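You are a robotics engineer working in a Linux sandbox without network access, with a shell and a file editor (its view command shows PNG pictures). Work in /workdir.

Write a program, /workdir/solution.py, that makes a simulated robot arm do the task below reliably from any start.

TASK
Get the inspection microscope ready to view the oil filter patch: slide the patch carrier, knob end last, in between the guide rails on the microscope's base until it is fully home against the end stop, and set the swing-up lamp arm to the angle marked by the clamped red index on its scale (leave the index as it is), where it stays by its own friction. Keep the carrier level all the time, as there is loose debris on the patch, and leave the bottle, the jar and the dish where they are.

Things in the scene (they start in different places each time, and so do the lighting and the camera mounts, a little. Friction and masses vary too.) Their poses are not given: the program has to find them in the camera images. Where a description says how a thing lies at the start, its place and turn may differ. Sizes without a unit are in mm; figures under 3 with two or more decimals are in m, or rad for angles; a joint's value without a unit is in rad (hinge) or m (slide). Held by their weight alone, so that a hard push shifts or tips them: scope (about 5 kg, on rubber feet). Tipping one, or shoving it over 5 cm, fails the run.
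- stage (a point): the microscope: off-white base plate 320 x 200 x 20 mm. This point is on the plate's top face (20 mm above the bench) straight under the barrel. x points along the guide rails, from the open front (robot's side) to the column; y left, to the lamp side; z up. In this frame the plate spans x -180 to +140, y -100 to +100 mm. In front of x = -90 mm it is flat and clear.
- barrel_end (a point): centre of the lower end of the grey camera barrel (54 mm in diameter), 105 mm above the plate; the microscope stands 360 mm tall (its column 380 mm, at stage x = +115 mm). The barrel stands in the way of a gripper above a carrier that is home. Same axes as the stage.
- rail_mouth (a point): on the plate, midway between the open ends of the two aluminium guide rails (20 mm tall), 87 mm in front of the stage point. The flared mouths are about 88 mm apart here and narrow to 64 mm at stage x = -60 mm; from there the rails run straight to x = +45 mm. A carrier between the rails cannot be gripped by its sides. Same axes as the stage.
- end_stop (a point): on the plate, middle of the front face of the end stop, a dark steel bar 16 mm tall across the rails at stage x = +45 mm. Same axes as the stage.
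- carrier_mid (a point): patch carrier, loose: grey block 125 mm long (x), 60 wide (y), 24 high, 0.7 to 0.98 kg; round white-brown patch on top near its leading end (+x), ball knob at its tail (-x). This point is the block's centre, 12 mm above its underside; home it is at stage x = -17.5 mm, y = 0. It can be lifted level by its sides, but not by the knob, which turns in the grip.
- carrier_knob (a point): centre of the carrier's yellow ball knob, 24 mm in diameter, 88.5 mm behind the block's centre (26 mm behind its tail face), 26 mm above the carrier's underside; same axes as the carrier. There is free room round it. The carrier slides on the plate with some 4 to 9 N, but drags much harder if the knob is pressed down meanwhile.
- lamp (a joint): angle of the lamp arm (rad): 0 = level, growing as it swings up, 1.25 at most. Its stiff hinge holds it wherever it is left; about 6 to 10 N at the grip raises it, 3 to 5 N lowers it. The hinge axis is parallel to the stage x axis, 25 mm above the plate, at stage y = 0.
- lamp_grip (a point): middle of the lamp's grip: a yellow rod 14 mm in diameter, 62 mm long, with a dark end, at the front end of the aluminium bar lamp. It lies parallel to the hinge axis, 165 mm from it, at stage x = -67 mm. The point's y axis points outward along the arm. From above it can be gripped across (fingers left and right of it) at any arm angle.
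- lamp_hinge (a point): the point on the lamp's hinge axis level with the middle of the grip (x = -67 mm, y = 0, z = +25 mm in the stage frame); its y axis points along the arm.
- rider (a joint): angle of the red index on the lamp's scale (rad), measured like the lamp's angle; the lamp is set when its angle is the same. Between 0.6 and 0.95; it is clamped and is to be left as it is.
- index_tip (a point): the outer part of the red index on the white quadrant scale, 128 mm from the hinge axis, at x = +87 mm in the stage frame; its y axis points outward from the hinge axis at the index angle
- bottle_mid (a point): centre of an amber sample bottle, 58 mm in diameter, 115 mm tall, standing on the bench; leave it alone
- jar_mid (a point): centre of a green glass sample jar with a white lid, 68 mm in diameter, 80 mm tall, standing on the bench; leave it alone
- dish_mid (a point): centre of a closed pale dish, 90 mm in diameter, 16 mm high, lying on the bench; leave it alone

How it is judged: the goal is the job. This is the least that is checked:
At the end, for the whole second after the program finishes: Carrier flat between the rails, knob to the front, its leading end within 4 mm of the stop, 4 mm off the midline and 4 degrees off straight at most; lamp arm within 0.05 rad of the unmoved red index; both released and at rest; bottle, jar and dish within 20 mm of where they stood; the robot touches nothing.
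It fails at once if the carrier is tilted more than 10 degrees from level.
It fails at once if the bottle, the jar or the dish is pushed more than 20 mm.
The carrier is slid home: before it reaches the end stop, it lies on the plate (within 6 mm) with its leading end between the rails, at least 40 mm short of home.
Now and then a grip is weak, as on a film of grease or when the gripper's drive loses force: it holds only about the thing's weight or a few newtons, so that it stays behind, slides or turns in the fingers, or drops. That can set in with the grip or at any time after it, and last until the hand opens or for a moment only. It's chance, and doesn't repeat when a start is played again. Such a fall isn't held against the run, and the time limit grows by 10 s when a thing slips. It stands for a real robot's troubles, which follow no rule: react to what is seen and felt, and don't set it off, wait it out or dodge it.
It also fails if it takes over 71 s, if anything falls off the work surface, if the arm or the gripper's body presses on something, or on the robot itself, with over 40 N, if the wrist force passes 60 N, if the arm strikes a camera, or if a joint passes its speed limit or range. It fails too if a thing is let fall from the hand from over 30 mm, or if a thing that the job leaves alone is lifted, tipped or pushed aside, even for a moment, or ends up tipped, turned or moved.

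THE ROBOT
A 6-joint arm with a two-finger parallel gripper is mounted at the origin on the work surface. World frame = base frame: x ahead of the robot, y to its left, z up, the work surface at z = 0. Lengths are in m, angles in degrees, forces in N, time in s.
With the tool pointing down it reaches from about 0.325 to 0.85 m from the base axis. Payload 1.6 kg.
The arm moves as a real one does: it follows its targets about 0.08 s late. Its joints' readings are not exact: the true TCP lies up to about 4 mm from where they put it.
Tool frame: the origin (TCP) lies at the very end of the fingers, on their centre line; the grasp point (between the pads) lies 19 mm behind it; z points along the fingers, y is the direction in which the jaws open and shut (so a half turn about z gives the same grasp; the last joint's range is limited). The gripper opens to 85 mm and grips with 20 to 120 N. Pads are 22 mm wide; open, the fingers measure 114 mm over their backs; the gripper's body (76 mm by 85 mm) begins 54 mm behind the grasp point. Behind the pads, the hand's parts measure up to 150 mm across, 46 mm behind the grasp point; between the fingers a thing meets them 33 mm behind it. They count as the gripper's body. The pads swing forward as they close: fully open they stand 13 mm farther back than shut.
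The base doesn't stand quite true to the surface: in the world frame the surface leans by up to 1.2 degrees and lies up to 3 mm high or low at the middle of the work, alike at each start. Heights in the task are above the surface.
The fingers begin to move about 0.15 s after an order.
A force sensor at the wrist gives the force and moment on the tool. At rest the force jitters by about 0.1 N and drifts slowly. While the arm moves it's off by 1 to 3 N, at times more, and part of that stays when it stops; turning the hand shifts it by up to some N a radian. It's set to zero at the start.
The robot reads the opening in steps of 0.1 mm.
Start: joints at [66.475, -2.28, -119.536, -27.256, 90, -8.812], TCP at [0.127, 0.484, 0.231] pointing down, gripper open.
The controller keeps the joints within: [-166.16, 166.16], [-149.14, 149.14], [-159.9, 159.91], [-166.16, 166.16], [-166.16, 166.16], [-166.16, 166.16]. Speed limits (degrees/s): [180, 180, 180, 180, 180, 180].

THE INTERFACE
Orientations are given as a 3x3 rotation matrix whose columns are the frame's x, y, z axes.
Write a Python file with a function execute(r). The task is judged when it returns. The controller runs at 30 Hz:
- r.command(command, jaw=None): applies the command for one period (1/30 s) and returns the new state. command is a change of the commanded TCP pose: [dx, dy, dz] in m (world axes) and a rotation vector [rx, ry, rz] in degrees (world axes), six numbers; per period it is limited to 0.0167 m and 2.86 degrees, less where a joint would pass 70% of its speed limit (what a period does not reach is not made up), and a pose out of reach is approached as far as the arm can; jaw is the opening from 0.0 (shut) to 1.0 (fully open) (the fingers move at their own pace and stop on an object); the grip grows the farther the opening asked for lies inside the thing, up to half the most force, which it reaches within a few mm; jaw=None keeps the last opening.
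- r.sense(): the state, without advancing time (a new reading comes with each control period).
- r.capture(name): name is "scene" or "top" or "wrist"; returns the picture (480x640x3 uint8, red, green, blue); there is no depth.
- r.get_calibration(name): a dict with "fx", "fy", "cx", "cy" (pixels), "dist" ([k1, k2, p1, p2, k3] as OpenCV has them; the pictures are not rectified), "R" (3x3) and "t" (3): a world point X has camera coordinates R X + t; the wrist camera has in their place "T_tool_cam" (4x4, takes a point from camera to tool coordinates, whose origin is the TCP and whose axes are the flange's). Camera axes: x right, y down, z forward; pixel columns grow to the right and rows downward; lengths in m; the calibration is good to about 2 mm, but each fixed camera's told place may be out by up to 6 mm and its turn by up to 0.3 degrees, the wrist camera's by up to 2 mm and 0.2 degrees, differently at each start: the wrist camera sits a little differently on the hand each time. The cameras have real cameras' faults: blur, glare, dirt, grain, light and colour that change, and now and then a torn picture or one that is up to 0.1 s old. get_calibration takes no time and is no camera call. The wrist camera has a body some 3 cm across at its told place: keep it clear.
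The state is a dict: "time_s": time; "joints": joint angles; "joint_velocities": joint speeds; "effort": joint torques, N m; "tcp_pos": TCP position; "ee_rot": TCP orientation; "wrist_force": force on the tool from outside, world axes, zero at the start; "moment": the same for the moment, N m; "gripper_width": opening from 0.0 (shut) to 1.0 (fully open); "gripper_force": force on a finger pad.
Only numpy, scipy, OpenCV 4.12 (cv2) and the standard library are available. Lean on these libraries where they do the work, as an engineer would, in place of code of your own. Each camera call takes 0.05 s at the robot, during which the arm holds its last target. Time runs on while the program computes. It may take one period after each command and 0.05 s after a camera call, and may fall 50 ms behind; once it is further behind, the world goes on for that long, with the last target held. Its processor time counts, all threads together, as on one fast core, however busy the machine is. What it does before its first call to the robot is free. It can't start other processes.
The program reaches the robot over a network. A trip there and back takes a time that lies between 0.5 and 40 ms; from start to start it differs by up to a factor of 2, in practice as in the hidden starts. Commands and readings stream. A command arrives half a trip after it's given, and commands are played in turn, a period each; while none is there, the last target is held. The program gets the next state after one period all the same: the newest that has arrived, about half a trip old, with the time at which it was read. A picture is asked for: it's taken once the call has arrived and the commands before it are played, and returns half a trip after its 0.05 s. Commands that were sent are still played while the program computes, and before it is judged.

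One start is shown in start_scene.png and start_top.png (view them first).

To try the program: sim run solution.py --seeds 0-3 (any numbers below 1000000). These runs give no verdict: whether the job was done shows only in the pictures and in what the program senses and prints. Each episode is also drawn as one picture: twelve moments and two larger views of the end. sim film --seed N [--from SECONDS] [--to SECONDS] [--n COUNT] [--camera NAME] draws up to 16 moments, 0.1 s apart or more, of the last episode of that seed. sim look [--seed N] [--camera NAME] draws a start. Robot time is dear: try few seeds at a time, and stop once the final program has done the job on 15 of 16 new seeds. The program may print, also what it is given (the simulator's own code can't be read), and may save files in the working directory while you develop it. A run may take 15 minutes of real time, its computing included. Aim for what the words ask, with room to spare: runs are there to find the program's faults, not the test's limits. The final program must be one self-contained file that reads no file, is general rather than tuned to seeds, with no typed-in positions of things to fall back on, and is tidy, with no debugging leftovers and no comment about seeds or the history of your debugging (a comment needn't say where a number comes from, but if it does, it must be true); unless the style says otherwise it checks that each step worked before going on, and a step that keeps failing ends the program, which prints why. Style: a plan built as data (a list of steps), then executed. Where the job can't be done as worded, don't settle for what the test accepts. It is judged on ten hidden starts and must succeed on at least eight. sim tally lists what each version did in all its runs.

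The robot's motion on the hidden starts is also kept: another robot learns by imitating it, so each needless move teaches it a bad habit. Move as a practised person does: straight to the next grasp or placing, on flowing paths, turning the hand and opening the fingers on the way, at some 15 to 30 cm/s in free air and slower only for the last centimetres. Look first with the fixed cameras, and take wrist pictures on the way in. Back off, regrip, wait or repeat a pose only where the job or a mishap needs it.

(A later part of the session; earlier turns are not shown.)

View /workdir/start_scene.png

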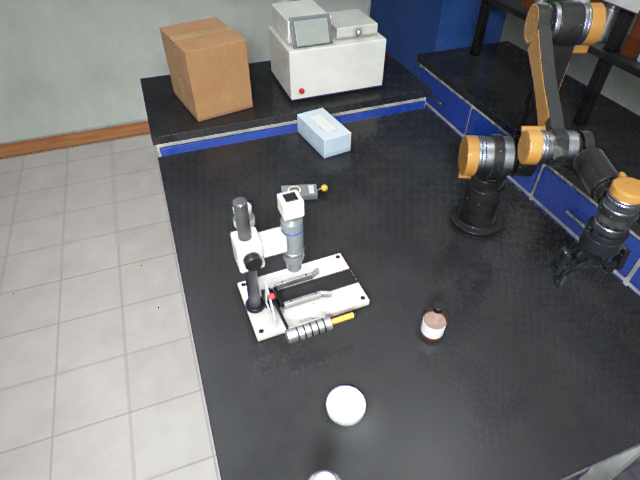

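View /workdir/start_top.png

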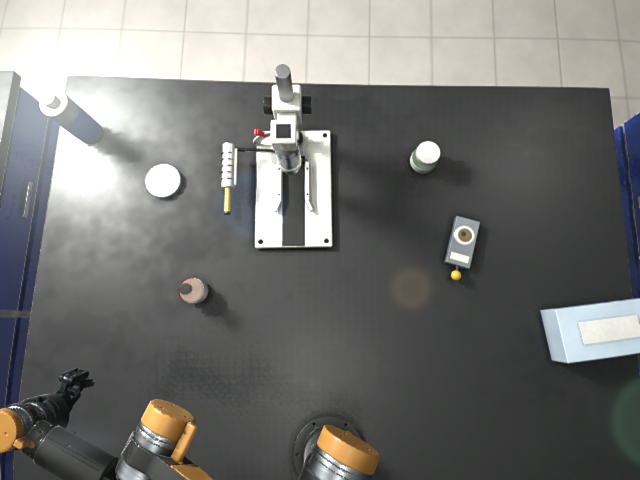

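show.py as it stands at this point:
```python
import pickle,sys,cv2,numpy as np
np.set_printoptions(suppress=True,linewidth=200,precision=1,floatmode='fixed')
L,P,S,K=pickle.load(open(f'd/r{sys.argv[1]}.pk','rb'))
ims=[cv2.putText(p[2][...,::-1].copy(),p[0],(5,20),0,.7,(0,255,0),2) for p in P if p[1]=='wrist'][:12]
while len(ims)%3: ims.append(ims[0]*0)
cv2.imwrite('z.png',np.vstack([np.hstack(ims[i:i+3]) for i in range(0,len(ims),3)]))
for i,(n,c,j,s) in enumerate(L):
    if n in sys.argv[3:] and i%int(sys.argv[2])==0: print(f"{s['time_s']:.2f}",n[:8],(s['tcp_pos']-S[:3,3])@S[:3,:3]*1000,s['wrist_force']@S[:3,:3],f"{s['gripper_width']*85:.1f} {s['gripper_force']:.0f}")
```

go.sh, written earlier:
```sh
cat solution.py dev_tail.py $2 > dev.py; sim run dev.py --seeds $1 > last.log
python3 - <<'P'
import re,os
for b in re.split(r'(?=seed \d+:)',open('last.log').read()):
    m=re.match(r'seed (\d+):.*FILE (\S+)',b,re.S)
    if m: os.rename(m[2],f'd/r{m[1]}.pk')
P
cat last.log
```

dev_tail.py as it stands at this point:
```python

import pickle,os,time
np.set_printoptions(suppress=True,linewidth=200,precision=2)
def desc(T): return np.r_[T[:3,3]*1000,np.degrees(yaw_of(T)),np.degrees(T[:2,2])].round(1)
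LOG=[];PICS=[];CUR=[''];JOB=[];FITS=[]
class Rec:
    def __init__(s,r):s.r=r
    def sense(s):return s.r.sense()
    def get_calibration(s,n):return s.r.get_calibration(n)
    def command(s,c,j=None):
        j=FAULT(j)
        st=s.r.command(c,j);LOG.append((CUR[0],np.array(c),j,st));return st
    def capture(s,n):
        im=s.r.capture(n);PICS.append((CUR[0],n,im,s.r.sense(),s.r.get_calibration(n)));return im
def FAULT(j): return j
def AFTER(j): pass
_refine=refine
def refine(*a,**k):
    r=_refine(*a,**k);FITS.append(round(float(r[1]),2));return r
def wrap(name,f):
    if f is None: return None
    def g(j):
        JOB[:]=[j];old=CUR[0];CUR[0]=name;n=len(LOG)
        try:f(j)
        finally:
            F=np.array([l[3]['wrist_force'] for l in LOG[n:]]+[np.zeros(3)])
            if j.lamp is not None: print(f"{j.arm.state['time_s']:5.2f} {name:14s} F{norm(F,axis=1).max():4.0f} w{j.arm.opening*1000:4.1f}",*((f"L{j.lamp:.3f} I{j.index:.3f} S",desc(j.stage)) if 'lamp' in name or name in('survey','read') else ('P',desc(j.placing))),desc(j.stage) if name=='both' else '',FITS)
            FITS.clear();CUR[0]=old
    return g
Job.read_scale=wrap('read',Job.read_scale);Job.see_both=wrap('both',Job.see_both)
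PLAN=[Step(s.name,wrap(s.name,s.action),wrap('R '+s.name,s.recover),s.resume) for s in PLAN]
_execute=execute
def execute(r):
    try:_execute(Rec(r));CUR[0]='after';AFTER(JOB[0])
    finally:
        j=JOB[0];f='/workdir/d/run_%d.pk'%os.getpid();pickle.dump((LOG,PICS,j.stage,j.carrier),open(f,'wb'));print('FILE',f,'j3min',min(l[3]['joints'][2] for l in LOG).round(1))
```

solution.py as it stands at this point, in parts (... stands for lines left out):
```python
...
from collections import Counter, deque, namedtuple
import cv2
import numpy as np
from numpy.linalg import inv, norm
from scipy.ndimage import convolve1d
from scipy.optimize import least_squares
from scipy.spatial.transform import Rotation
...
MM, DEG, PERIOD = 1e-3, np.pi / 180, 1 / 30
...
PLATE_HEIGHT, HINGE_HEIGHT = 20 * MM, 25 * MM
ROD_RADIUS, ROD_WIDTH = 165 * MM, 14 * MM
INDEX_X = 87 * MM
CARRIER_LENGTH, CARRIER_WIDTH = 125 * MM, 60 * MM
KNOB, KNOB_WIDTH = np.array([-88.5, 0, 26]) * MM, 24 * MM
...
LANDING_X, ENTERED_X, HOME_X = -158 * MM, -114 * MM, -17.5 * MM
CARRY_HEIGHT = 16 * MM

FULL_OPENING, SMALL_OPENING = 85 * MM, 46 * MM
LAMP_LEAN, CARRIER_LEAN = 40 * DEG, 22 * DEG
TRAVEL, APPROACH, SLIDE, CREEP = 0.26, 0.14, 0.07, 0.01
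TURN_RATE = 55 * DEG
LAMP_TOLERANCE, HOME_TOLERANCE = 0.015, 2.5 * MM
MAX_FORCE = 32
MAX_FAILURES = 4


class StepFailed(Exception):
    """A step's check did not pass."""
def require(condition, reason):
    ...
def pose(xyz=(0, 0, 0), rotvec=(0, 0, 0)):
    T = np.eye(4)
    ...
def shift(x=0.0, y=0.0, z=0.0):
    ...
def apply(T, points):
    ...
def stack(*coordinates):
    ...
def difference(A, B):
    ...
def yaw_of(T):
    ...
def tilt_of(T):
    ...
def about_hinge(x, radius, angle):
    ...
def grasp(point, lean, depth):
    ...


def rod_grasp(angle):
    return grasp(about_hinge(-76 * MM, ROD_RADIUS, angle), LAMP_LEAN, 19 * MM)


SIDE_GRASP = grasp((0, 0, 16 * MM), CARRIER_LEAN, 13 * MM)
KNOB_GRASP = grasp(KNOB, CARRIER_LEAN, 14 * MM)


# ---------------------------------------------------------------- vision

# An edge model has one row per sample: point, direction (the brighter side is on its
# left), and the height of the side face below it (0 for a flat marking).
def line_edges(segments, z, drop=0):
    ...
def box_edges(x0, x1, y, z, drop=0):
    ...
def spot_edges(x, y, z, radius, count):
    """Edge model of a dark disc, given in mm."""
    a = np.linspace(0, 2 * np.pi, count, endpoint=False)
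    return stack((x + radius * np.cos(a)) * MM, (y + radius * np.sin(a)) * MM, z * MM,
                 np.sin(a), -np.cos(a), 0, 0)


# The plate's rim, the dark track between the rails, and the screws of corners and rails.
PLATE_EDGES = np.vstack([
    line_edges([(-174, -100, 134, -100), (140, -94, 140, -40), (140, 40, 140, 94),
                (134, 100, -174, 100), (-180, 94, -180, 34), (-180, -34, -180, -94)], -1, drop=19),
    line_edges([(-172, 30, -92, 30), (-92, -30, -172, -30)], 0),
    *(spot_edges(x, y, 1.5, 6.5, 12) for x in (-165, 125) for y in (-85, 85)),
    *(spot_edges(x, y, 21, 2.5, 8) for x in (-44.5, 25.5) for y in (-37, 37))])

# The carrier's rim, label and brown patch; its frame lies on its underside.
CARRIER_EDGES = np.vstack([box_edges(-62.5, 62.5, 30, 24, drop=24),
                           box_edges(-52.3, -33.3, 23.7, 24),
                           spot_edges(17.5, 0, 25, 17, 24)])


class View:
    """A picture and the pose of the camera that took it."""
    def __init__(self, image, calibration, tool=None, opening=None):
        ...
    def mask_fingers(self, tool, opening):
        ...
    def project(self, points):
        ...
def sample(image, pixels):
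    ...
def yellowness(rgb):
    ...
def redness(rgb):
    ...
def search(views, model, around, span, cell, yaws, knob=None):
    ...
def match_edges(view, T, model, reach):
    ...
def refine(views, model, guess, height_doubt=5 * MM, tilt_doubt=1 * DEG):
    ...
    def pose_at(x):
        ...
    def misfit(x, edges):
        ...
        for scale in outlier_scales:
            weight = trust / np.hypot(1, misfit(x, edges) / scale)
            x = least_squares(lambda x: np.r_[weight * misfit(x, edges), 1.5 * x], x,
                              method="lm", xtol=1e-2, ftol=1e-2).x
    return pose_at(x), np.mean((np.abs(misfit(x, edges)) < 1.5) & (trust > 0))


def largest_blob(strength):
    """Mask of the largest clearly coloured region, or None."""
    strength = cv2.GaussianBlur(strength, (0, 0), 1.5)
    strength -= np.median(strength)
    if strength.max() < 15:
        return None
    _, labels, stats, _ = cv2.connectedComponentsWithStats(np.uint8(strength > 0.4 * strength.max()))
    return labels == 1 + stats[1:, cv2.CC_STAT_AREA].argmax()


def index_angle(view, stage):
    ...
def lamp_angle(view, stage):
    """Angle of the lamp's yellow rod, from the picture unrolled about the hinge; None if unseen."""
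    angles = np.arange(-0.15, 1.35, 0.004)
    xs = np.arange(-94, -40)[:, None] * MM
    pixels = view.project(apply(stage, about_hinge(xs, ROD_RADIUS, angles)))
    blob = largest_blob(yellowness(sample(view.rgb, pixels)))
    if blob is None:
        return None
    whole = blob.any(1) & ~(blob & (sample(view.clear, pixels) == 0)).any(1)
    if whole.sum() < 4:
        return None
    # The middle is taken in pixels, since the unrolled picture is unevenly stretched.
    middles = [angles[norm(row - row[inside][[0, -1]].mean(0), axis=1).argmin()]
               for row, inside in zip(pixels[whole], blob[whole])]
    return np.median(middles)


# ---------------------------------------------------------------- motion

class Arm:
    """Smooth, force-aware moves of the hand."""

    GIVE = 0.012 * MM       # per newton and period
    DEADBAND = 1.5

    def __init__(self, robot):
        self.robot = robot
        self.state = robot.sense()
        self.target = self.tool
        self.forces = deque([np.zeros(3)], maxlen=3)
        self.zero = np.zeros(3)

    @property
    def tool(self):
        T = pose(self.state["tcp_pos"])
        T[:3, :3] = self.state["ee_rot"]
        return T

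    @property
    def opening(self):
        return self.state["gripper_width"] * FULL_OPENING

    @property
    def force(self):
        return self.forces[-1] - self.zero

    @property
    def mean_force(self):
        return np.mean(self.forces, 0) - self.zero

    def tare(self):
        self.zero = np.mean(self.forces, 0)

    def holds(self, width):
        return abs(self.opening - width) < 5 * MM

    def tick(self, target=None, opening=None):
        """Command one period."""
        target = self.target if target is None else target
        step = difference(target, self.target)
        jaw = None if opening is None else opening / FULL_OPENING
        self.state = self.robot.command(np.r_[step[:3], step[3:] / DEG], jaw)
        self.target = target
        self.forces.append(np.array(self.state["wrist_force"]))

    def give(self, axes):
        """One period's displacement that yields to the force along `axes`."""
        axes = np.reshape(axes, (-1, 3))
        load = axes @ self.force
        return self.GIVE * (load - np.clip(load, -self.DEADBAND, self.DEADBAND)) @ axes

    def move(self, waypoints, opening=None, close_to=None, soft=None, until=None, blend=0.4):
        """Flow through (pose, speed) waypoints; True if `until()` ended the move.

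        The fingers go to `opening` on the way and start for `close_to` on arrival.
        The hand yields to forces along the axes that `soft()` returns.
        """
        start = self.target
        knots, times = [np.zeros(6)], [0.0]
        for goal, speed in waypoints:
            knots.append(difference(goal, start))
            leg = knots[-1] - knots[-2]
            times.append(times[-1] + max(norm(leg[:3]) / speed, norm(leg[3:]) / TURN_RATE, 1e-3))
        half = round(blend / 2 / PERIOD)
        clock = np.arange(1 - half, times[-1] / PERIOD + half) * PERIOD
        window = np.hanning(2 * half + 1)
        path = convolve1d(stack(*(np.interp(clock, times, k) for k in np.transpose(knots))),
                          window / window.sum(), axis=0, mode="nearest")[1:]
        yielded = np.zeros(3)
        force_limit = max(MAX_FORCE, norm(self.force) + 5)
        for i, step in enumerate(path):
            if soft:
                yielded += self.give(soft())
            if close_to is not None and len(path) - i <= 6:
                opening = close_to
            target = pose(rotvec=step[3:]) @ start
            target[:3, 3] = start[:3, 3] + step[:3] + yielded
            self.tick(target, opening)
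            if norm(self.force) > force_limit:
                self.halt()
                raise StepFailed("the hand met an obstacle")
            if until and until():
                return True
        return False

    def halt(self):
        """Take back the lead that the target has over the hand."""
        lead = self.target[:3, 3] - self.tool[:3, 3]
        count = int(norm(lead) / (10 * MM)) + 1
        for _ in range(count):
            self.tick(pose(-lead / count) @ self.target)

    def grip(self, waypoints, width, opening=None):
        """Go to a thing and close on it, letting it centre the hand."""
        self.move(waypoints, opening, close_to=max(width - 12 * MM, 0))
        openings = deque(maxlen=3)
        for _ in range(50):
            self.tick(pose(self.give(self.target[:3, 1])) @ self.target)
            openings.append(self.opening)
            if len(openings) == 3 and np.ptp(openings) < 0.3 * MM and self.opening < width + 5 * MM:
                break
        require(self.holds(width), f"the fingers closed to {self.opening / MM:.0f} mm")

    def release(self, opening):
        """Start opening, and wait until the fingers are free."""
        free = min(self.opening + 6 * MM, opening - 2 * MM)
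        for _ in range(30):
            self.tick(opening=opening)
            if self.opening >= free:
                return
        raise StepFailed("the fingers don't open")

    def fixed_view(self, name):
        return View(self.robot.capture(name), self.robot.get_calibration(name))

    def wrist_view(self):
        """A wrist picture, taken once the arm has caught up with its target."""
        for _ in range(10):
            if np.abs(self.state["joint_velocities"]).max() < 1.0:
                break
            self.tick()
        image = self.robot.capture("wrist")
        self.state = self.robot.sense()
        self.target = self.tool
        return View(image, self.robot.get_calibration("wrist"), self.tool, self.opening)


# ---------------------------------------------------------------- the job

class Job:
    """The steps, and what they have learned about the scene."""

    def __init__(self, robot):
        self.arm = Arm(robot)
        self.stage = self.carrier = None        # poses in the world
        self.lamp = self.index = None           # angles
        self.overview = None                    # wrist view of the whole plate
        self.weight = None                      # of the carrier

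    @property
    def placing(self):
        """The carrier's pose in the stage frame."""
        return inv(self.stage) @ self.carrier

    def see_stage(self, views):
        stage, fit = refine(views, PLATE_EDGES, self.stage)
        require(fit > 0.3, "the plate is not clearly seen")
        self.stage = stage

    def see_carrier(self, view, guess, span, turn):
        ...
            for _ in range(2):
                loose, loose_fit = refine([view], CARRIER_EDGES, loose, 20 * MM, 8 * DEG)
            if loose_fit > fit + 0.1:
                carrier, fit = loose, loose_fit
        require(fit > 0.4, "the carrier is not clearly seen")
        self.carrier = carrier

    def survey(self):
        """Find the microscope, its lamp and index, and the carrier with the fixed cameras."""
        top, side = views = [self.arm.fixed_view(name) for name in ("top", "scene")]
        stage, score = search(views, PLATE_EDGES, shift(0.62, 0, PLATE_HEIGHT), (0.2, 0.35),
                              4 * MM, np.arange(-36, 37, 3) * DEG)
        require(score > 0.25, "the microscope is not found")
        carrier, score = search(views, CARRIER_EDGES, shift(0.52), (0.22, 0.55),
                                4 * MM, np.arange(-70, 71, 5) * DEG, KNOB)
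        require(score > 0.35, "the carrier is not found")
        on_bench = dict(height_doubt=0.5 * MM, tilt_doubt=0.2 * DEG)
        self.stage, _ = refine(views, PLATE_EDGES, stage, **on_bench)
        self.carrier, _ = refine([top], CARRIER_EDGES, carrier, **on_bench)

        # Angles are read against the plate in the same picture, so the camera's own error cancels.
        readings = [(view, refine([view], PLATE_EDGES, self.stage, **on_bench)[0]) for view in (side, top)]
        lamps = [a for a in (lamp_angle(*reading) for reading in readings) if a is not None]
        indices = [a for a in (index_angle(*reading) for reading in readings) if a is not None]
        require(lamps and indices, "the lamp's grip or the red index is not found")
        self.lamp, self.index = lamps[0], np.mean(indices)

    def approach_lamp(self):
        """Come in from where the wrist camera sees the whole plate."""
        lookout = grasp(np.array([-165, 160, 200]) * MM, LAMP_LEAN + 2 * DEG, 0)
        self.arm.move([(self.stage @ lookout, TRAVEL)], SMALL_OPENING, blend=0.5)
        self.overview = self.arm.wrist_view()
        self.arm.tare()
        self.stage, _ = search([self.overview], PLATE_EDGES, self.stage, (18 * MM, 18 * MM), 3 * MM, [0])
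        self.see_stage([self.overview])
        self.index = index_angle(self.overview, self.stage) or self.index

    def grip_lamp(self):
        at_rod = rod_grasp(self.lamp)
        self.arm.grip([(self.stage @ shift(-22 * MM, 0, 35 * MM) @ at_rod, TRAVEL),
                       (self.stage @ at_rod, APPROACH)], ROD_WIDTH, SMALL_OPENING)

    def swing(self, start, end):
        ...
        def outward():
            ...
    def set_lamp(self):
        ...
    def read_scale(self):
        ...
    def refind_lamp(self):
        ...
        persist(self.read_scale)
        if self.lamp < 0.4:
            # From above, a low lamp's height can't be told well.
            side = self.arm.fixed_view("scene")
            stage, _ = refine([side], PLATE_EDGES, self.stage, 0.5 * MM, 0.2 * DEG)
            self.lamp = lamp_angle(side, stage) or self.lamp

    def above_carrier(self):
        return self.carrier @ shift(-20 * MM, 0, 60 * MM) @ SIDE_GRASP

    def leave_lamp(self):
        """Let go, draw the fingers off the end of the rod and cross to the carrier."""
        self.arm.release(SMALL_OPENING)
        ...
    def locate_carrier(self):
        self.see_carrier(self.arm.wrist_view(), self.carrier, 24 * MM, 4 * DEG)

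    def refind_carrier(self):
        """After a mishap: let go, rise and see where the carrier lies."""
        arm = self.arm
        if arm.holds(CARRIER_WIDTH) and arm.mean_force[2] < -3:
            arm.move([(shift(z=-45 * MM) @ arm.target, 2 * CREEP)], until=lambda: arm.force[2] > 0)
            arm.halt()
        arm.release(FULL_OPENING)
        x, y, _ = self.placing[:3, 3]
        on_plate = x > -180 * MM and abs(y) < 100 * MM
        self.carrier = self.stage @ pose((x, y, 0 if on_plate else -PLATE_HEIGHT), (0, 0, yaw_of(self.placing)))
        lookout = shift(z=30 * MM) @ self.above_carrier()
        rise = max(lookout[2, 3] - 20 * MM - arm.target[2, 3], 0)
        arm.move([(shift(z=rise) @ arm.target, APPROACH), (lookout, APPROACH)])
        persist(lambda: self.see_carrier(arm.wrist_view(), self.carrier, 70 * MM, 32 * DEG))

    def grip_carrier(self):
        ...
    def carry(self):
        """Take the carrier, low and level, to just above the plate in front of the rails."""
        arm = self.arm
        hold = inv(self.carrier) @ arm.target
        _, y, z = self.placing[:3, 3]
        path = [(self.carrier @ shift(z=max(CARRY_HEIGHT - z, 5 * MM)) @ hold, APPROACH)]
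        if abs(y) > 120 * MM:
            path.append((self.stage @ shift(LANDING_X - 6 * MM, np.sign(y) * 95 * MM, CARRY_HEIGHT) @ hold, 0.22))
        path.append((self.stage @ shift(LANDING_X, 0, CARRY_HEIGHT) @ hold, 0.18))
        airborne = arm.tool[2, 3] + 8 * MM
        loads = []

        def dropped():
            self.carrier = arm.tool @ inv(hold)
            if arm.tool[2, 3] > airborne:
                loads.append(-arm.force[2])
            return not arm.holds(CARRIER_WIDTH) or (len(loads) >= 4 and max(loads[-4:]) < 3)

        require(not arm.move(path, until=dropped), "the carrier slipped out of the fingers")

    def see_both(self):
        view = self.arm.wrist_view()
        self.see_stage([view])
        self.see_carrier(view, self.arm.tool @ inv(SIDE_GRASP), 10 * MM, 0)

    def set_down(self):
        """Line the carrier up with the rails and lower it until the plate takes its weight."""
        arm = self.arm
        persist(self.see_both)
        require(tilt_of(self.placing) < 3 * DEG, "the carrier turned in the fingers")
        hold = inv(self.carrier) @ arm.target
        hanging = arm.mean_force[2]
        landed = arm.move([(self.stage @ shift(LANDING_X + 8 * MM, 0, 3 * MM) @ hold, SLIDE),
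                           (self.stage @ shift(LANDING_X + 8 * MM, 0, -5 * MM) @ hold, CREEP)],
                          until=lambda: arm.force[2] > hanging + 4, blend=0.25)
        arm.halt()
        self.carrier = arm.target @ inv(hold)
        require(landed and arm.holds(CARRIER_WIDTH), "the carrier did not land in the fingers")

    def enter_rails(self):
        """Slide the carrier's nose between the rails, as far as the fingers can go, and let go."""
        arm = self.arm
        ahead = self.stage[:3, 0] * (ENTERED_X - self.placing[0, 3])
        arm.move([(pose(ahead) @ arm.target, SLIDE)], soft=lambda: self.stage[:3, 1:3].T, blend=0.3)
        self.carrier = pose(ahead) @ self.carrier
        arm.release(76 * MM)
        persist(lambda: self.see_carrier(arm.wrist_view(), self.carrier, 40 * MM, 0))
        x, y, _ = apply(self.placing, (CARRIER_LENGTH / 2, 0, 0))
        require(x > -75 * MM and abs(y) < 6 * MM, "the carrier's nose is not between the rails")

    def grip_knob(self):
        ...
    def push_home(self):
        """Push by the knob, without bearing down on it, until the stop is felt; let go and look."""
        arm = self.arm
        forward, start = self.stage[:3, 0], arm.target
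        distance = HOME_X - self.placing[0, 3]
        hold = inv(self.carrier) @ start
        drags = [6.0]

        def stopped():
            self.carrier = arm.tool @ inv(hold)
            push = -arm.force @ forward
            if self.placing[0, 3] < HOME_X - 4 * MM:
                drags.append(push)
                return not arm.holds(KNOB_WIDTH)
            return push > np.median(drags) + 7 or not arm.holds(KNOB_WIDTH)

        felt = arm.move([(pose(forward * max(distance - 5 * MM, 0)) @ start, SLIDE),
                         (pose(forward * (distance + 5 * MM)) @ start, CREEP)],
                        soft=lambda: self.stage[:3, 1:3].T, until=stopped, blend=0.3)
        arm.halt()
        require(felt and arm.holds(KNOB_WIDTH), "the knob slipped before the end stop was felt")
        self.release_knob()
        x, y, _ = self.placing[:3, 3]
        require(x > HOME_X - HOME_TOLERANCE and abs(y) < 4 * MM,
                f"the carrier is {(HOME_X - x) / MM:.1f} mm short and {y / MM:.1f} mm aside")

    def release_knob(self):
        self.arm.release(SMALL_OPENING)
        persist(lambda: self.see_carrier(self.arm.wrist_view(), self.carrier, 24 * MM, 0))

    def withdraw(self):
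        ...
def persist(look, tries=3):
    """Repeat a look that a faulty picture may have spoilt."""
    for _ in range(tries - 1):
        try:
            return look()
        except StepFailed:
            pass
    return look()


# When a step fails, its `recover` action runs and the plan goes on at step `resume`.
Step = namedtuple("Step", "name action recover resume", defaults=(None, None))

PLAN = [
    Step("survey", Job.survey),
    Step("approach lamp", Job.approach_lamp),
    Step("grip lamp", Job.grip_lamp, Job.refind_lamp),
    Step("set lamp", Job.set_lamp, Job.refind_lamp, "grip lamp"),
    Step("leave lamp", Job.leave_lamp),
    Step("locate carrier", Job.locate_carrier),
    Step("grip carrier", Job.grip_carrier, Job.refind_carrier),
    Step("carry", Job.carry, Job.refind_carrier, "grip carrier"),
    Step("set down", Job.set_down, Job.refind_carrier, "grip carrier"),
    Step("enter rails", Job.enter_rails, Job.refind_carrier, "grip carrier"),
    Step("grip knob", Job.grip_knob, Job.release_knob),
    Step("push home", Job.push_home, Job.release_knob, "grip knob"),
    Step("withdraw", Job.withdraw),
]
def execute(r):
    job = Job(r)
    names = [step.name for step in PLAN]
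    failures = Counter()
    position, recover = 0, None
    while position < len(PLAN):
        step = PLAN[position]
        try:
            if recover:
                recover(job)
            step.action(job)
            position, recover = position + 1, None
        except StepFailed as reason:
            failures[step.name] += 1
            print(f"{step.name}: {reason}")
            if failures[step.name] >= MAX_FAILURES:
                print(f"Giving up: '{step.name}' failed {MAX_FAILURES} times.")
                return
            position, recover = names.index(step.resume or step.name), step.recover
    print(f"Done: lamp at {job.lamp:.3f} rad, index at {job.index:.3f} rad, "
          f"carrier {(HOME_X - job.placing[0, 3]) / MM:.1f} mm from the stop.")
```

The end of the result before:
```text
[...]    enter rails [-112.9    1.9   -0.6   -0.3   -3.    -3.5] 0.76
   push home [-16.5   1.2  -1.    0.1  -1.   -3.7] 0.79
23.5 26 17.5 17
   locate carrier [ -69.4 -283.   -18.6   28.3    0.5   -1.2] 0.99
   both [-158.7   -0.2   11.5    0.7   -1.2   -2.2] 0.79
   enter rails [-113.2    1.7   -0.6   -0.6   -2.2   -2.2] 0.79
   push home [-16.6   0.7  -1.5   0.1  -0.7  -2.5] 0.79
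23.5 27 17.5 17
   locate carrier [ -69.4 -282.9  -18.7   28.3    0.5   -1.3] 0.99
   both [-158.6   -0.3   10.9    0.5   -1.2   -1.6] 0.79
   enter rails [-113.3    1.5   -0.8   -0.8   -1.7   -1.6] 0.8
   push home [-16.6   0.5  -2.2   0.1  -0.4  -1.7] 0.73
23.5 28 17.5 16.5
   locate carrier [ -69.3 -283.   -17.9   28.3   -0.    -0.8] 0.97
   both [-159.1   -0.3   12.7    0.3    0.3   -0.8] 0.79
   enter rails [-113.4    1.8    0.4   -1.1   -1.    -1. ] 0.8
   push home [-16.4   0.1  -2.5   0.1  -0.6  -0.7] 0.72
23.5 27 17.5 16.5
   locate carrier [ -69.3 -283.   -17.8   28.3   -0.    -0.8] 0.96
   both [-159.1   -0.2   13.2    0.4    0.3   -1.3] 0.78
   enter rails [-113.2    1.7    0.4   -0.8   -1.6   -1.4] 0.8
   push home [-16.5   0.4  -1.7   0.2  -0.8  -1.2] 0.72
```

```bash
cd /workdir; python3 - <<'E'
s=open('solution.py').read()
def rep(a,b):
    global s
    assert s.count(a)==1,a
    s=s.replace(a,b)
def block(a,b,new):
    global s
    i=s.index(a);j=s.index(b,i);s=s[:i]+new+s[j:]
rep("30, 24, drop=24)","30, 23.5, drop=23.5)")
rep("spot_edges(17.5, 0, 25, 17, 24)","spot_edges(17.5, 0, 28, 16.6, 24)")
rep("KNOB, CARRIER_LEAN, 14 * MM","KNOB, CARRIER_LEAN, 15 * MM")
rep("GIVE = 0.012 * MM ","GIVE = 0.018 * MM ")
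rep("        return abs(self.opening - width) < 5 * MM","        return width - 6 * MM < self.opening < width + 4 * MM")
rep("self.give(self.target[:3, 1])","self.give(np.eye(3))")
rep("self.opening < width + 5 * MM:\n                break","self.opening < width + 4 * MM:\n                break")
rep("        axes = np.reshape(axes, (-1, 3))\n","")
block("        self.overview = None","    @property\n    def placing","        self.side_stage = None                  # the stage as the scene camera has it\n\n")
block("    def see_stage","    def survey",'''    def lies_in_lane(self):
        """Whether the carrier lies on the plate, lined up with the rails."""
        x, y, z = self.placing[:3, 3]
        return x > -170 * MM and abs(y) < 4 * MM and z < 4 * MM and abs(yaw_of(self.placing)) < 3 * DEG

    def laid_flat(self):
        """Where the carrier would be if it lay flat on whatever is below it."""
        x, y, _ = self.placing[:3, 3]
        on_plate = x > -180 * MM and abs(y) < 100 * MM
        return self.stage @ pose((x, y, 0 if on_plate else -PLATE_HEIGHT), (0, 0, yaw_of(self.placing)))

    def see_stage(self, view):
        rough, _ = search([view], PLATE_EDGES, self.stage, (18 * MM, 18 * MM), 3 * MM, [0])
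        stage, fit = refine([view], PLATE_EDGES, rough)
        require(fit > 0.35, "the plate is not clearly seen")
        self.stage = stage

    def see_carrier(self, view, guess, span, turn=0.0, may_tilt=False):
        """Find the carrier within `span` and `turn` of `guess`."""
        yaws = np.arange(-turn, turn + DEG, 4 * DEG)
        rough, _ = search([view], CARRIER_EDGES, guess, (span, span), 2 * MM, yaws, KNOB)
        carrier, fit = refine([view], CARRIER_EDGES, rough, tilt_doubt=0.1 * DEG)
        if may_tilt and fit < 0.7:
            tilted, _ = refine([view], CARRIER_EDGES, rough, 20 * MM, 8 * DEG)
            tilted, tilted_fit = refine([view], CARRIER_EDGES, tilted, 20 * MM, 8 * DEG)
            if tilted_fit > fit + 0.1:
                carrier, fit = tilted, tilted_fit
        require(fit > 0.4, "the carrier is not clearly seen")
        self.carrier = carrier

''')
block("        # Angles are read against","    def grip_lamp",'''        # Angles are read against the plate in the same picture, so the camera's own error cancels.
        self.side_stage, _ = refine([side], PLATE_EDGES, self.stage, **on_bench)
        self.lamp = lamp_angle(side, self.side_stage)

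    def approach_lamp(self):
        """Come in from where the wrist camera sees the plate and the scale."""
        lookout = grasp(np.array([-165, 155, 200]) * MM, LAMP_LEAN + 2 * DEG, 0)
        self.arm.move([(self.stage @ lookout, TRAVEL)], SMALL_OPENING, blend=0.5)

    def read_index(self):
        view = self.arm.wrist_view()
        self.arm.tare()
        self.see_stage(view)
        self.index = index_angle(view, self.stage)

''')
block("    def swing","    def above_carrier",'''    def swing_lamp(self):
        """Carry the held rod along its arc to the index, yielding across the arc."""
        arm = self.arm
        held = inv(self.stage) @ arm.target
        # The rod rolls back between the pads as it turns, so the hand has a little farther to go.
        sweep = (self.index - self.lamp) * (1 + ROD_WIDTH / 2 / ROD_RADIUS)
        arc = about_hinge(0, ROD_RADIUS, self.lamp + np.linspace(0, sweep, 16))

        def across():
            _, y, z = apply(inv(self.stage) @ arm.tool, (0, 0, -19 * MM)) - (0, 0, HINGE_HEIGHT)
            return np.array([self.stage[:3, 0], self.stage[:3, :3] @ (0, y, z) / np.hypot(y, z)])

        lost = arm.move([(self.stage @ pose(point - arc[0]) @ held, 0.1) for point in arc[1:]],
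                        soft=across, until=lambda: not arm.holds(ROD_WIDTH))
        require(not lost, "the lamp's grip slipped out of the fingers")

    def set_lamp(self):
        """Swing the lamp to the index, see where it stands, and trim if need be."""
        for _ in range(4):
            self.swing_lamp()
            self.lamp = persist(lambda: lamp_angle(self.arm.wrist_view(), self.stage))
            if abs(self.lamp - self.index) < LAMP_TOLERANCE:
                return
            require(abs(self.lamp - self.index) < 0.08, "the lamp stayed behind")
        raise StepFailed("the lamp doesn't follow the hand")

    def refind_lamp(self):
        """After a mishap: let go and see where the lamp stands."""
        self.arm.release(SMALL_OPENING)
        self.lamp = persist(lambda: lamp_angle(self.arm.fixed_view("scene"), self.side_stage))

''')
rep("self.see_carrier(self.arm.wrist_view(), self.carrier, 24 * MM, 4 * DEG)","self.see_carrier(self.arm.wrist_view(), self.laid_flat(), 24 * MM, 4 * DEG)")
block("""        x, y, _ = self.placing[:3, 3]
        on_plate = x > -180 * MM and abs(y) < 100 * MM
        self.carrier""","        lookout = shift(z=30","        self.carrier = self.laid_flat()\n")
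rep("70 * MM, 32 * DEG)","90 * MM, 32 * DEG, may_tilt=True)")
rep("self.see_stage([view])","self.see_stage(view)")
rep("inv(SIDE_GRASP), 10 * MM, 0)","inv(SIDE_GRASP), 10 * MM, may_tilt=True)")
rep("tilt_of(self.placing) < 3 * DEG","tilt_of(self.placing) < 4 * DEG")
rep("self.carrier, 40 * MM, 0)","self.laid_flat(), 40 * MM)")
rep("self.carrier, 24 * MM, 0)","self.laid_flat(), 24 * MM)")
rep("LAMP_TOLERANCE, HOME_TOLERANCE = 0.015","LAMP_TOLERANCE, HOME_TOLERANCE = 0.017")
block("def largest_blob","    # The middle is taken",'''def largest_blob(strength, name):
    """Mask of the largest clearly coloured region."""
    strength = cv2.GaussianBlur(strength, (0, 0), 1.5)
    strength -= np.median(strength)
    require(strength.max() > 12, f"{name} is not seen")
    _, labels, stats, _ = cv2.connectedComponentsWithStats(np.uint8(strength > 0.35 * strength.max()))
    return labels == 1 + stats[1:, cv2.CC_STAT_AREA].argmax()


def index_angle(view, stage):
    """Angle of the red index, from the picture unrolled about the hinge."""
    angles = np.arange(0.4, 1.15, 0.004)
    radii = np.arange(112, 142)[:, None] * MM
    pixels = view.project(apply(stage, about_hinge(INDEX_X, radii, angles)))
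    blob = largest_blob(redness(sample(view.rgb, pixels)), "the red index")
    return np.average(angles, weights=blob.sum(0))


def lamp_angle(view, stage):
    """Angle of the lamp's yellow rod, from the picture unrolled about the hinge."""
    angles = np.arange(-0.15, 1.35, 0.004)
    xs = np.arange(-94, -40)[:, None] * MM
    pixels = view.project(apply(stage, about_hinge(xs, ROD_RADIUS, angles)))
    blob = largest_blob(yellowness(sample(view.rgb, pixels)), "the lamp's grip")
    whole = blob.any(1) & ~(blob & (sample(view.clear, pixels) == 0)).any(1)
    require(whole.sum() >= 4, "the lamp's grip is hidden")
''')
block("# When a step fails","PLAN = [",'''# When a step fails, its `recover` action runs and the plan goes on at step `resume`
# (by default the same one). A step is left out where `skip_if` holds.
Step = namedtuple("Step", "name action recover resume skip_if", defaults=(None, None, None))

''')
rep('''    Step("grip lamp"''','''    Step("read index", Job.read_index),\n    Step("grip lamp"''')
rep('Job.carry, Job.refind_carrier, "grip carrier"','Job.carry, Job.refind_carrier, "grip carrier", skip_if=Job.lies_in_lane')
rep('Job.set_down, Job.refind_carrier, "grip carrier"','Job.set_down, Job.refind_carrier, "grip carrier", skip_if=Job.lies_in_lane')
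rep("            step.action(job)\n","            if not (step.skip_if and step.skip_if(job)):\n                step.action(job)\n")
block("        ahead = self.stage[:3, 0] * (ENT","        arm.release(76",'''        hold = inv(self.carrier) @ arm.target
        entered = self.stage @ shift(ENTERED_X, 0, self.placing[2, 3])
        arm.move([(entered @ hold, SLIDE)], soft=lambda: self.stage[:3, 1:3].T, blend=0.3)
        self.carrier = entered
''')
open('solution.py','w').write(s)
s=open('dev_tail.py').read()
rep("Job.read_scale=wrap('read',Job.read_scale);","""_la=lamp_angle
def lamp_angle(*a):
    r=_la(*a);FITS.append('%.3f'%r);return r
""")
rep("s.resume)","s.resume,s.skip_if)");rep("{j.index:.3f}","{j.index or 0:.3f}");rep("'read')","'read index')")
rep("if j.lamp is not None:","if j.lamp is not None and name not in ('approach lamp','withdraw'):")
rep("def AFTER(j): pass","""def AFTER(j):
    v=[p for p in PICS if p[1]=='scene'][0]
    try: print('CHECK scene lamp %.3f index %.3f'%(_la(j.arm.fixed_view('scene'),j.side_stage),index_angle(View(v[2],v[4]),j.side_stage)))
    except StepFailed as e: print('CHECK',e)""")
open('dev_tail.py','w').write(s)
E
cat > gt.py <<'E'
_A=AFTER
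def AFTER(j):
    _A(j);a=j.arm;S=j.stage
    g=lambda z:S@grasp((-.165,0,z),CARRIER_LEAN,0)
    a.move([(g(.012),.1)],.0585);a.wrist_view();a.tare()
    a.move([(g(-.012),.006)],until=lambda:a.force[2]>4);print('touch z',(inv(S)@a.tool)[2,3]*1000);a.halt()
    T=S@pose((0,0,.025),(j.index-.42-np.pi/2,0,0))@grasp((-.07,0,.27),35*DEG,0)
    a.move([(g(.1),.2),(S@grasp((-.165,.1,.22),.6,0),.2),(shift(z=.09)@T,.2),(T,.15)])
    v=a.wrist_view();print('CHECK side lamp %.3f index %.3f'%(_la(v,S),index_angle(v,S)))
E
bash go.sh 0-2 gt.py; python3 show.py 2 2
```

View /workdir/z.png

```text
seed 0: stopped at 26.54 s: the program stopped with an error, or used up its computing time (26.54 s, 0.43 s of it while the program computed)
  peaks (forces smoothed over 0.04 s; joint_speed as a share of its limit): {'wrist_N': 14.89, 'joint_speed': 0.46}
  printed:
    Traceback (most recent call last):
      File "/workdir/dev.py", line 764, in execute
        try:_execute(Rec(r));CUR[0]='after';AFTER(JOB[0])
                                            ~~~~~^^^^^^^^
      File "/workdir/dev.py", line 775, in AFTER
        v=a.wrist_view();print('CHECK side lamp %.3f index %.3f'%(_la(v,S),index_angle(v,S)))
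                                                                  ~~~^^^^^
      File "/workdir/dev.py", line 305, in lamp_angle
        require(whole.sum() >= 4, "the lamp's grip is hidden")
        ~~~~~~~^^^^^^^^^^^^^^^^^^^^^^^^^^^^^^^^^^^^^^^^^^^^^^^
      File "/workdir/dev.py", line 48, in require
        raise StepFailed(reason)
    program.StepFailed: the lamp's grip is hidden
     0.00 survey         F   0 w85.0 L0.074 I0.000 S [661.6 -30.3  20.7 -11.2   0.1   0.1]  [0.64, 0.77, 0.73, '0.074']
     3.21 read index     F   2 w46.0 L0.074 I0.830 S [668.6 -31.6  20.6 -10.8  -1.   -0.1]  [0.59]
     4.81 grip lamp      F   3 w12.3 L0.074 I0.830 S [668.6 -31.6  20.6 -10.8  -1.   -0.1]  []
     6.59 set lamp       F  15 w12.0 L0.842 I0.830 S [668.6 -31.6  20.6 -10.8  -1.   -0.1]  ['0.842']
     9.22 leave lamp     F  11 w85.0 L0.842 I0.830 S [668.6 -31.6  20.6 -10.8  -1.   -0.1]  []
     9.40 locate carrier F   2 w85.0 P [ -69.2 -286.3  -14.8   28.3   -0.    -0. ]  [0.99]
    10.53 grip carrier   F  11 w58.2 P [ -69.2 -286.3  -14.8   28.3   -0.    -0. ]  []
    12.60 carry          F  11 w58.2 P [-158.7    0.6   14.6    0.2    0.1   -0.2]  []
    12.74 both           F   8 w58.2 P [-159.4    0.2   13.8    0.5    0.2   -0.9] [668.5 -33.8  22.4 -11.   -1.    0.6] [0.76, 0.78]
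    13.57 set down       F   9 w58.2 P [-149.     0.2    0.4   -0.    -0.    -0. ]  []
    14.66 enter rails    F   8 w76.0 P [-113.9    0.2    0.1   -0.7   -0.    -0. ]  [0.78]
    16.09 grip knob      F   6 w20.7 P [-113.9    0.2    0.1   -0.7   -0.    -0. ]  []
    18.57 push home      F  15 w45.8 P [-16.9  -0.3  -1.9  -0.1   0.   -0. ]  [0.72]
    Done: lamp at 0.842 rad, index at 0.830 rad, carrier -0.6 mm from the stop.
    CHECK scene lamp 0.810 index 0.827
    touch z -0.5252122937581261
    FILE /workdir/d/run_13840.pk j3min -145.3
seed 1: stopped at 31.03 s: the program stopped with an error, or used up its computing time (31.03 s, 0.52 s of it while the program computed)
  peaks (forces smoothed over 0.04 s; joint_speed as a share of its limit): {'wrist_N': 18.14, 'joint_speed': 0.37}
  printed:
    Traceback (most recent call last):
      File "/workdir/dev.py", line 764, in execute
        try:_execute(Rec(r));CUR[0]='after';AFTER(JOB[0])
                                            ~~~~~^^^^^^^^
      File "/workdir/dev.py", line 775, in AFTER
        v=a.wrist_view();print('CHECK side lamp %.3f index %.3f'%(_la(v,S),index_angle(v,S)))
                                                                  ~~~^^^^^
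      File "/workdir/dev.py", line 305, in lamp_angle
        require(whole.sum() >= 4, "the lamp's grip is hidden")
        ~~~~~~~^^^^^^^^^^^^^^^^^^^^^^^^^^^^^^^^^^^^^^^^^^^^^^^
      File "/workdir/dev.py", line 48, in require
        raise StepFailed(reason)
    program.StepFailed: the lamp's grip is hidden
     0.00 survey         F   0 w85.0 L0.122 I0.000 S [679.9  75.1  21.1  10.    0.    0.1]  [0.59, 0.7, 0.9, '0.122']
     2.97 read index     F   2 w46.0 L0.122 I0.780 S [677.3  69.5  20.9  10.7  -1.1  -0.1]  [0.78]
     4.50 grip lamp      F   7 w12.2 L0.122 I0.780 S [677.3  69.5  20.9  10.7  -1.1  -0.1]  []
     6.60 set lamp       F  16 w11.9 L0.782 I0.780 S [677.3  69.5  20.9  10.7  -1.1  -0.1]  ['0.746', '0.782']
     9.80 leave lamp     F  12 w85.0 L0.782 I0.780 S [677.3  69.5  20.9  10.7  -1.1  -0.1]  []
     9.97 locate carrier F   1 w85.0 P [-308.7 -425.9  -12.    -8.8    0.     0. ]  [0.94]
    11.13 grip carrier   F  33 w58.2 P [-308.7 -425.9  -12.    -8.8    0.     0. ]  []
    13.87 carry          F  13 w58.2 P [-157.7    0.4   15.8    0.1    0.1   -0.1]  []
    14.00 both           F  10 w58.2 P [-160.6   -0.7   19.4   -0.9    3.1    5.8] [678.1  67.1  20.3  10.2  -0.8   0.7] [0.72, 0.45, 0.62, 0.64]
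    14.00 set down       F  10 w58.2 P [-160.6   -0.7   19.4   -0.9    3.1    5.8]  []
    set down: the carrier turned in the fingers
    16.50 R set down     F  10 w85.0 P [-158.3    1.7    0.5    0.7   -0.     0. ]  [0.68, 0.69, 0.7]
    17.95 grip carrier   F  26 w58.2 P [-158.3    1.7    0.5    0.7   -0.     0. ]  []
    19.16 enter rails    F  16 w76.0 P [-115.2    0.5    1.9   -0.9    0.     0. ]  [0.6]
    20.59 grip knob      F   8 w20.7 P [-115.2    0.5    1.9   -0.9    0.     0. ]  []
    23.09 push home      F  21 w38.8 P [-16.4   0.3  -1.5  -0.8   0.    0. ]  [0.76]
    Done: lamp at 0.782 rad, index at 0.780 rad, carrier -1.1 mm from the stop.
    CHECK scene lamp 0.782 index 0.763
    touch z -0.19371129964348283
    FILE /workdir/d/run_13839.pk j3min -149.1
seed 2: stopped at 27.38 s: the program stopped with an error, or used up its computing time (27.38 s, 0.46 s of it while the program computed)
  peaks (forces smoothed over 0.04 s; joint_speed as a share of its limit): {'wrist_N': 18.15, 'joint_speed': 0.56}
  printed:
    Traceback (most recent call last):
      File "/workdir/dev.py", line 764, in execute
        try:_execute(Rec(r));CUR[0]='after';AFTER(JOB[0])
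                                            ~~~~~^^^^^^^^
      File "/workdir/dev.py", line 775, in AFTER
        v=a.wrist_view();print('CHECK side lamp %.3f index %.3f'%(_la(v,S),index_angle(v,S)))
                                                                  ~~~^^^^^
      File "/workdir/dev.py", line 305, in lamp_angle
        require(whole.sum() >= 4, "the lamp's grip is hidden")
        ~~~~~~~^^^^^^^^^^^^^^^^^^^^^^^^^^^^^^^^^^^^^^^^^^^^^^^
      File "/workdir/dev.py", line 48, in require
        raise StepFailed(reason)
    program.StepFailed: the lamp's grip is hidden
     0.00 survey         F   0 w85.0 L0.166 I0.000 S [625.5  71.   19.6  -8.7  -0.2  -0. ]  [0.4, 0.85, 0.76, '0.166']
     2.91 read index     F   1 w46.0 L0.166 I0.907 S [626.5  62.1  18.   -9.1  -1.1  -0.1]  [0.58]
     4.44 grip lamp      F  11 w12.4 L0.166 I0.907 S [626.5  62.1  18.   -9.1  -1.1  -0.1]  []
     6.22 set lamp       F  14 w12.2 L0.894 I0.907 S [626.5  62.1  18.   -9.1  -1.1  -0.1]  ['0.894']
     9.45 leave lamp     F  12 w85.0 L0.894 I0.907 S [626.5  62.1  18.   -9.1  -1.1  -0.1]  []
     9.62 locate carrier F   1 w85.0 P [ -26.2 -459.5  -11.1  -22.9   -0.     0. ]  [1.0]
    10.72 grip carrier   F   6 w58.2 P [ -26.2 -459.5  -11.1  -22.9   -0.     0. ]  []
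    13.59 carry          F  11 w58.2 P [-158.7    0.8   14.8    0.3    0.2   -0.2]  []
    13.73 both           F   9 w58.2 P [-159.3   -0.2   14.1    0.8    0.2   -1.1] [626.9  60.1  19.5  -9.4  -1.    0.9] [0.83, 0.77]
    14.33 set down       F  10 w58.2 P [-149.2   -0.1    2.1   -0.    -0.     0. ]  []
    15.44 enter rails    F   5 w76.0 P [-114.    -0.2    0.8   -0.4    0.    -0. ]  [0.77]
    16.88 grip knob      F   3 w20.7 P [-114.    -0.2    0.8   -0.4    0.    -0. ]  []
    19.62 push home      F  20 w46.0 P [-17.1  -0.4  -1.8  -0.3   0.   -0. ]  [0.78]
    Done: lamp at 0.894 rad, index at 0.907 rad, carrier -0.4 mm from the stop.
    CHECK scene lamp 0.882 index 0.908
    touch z 0.7717855528762505
    FILE /workdir/d/run_13841.pk j3min -149.3
seed 0 drawn, picture: /workdir/pics/film_23_0.png
seed 1 drawn, picture: /workdir/pics/film_23_1.png
seed 2 drawn, picture: /workdir/pics/film_23_2.png
3 run
```

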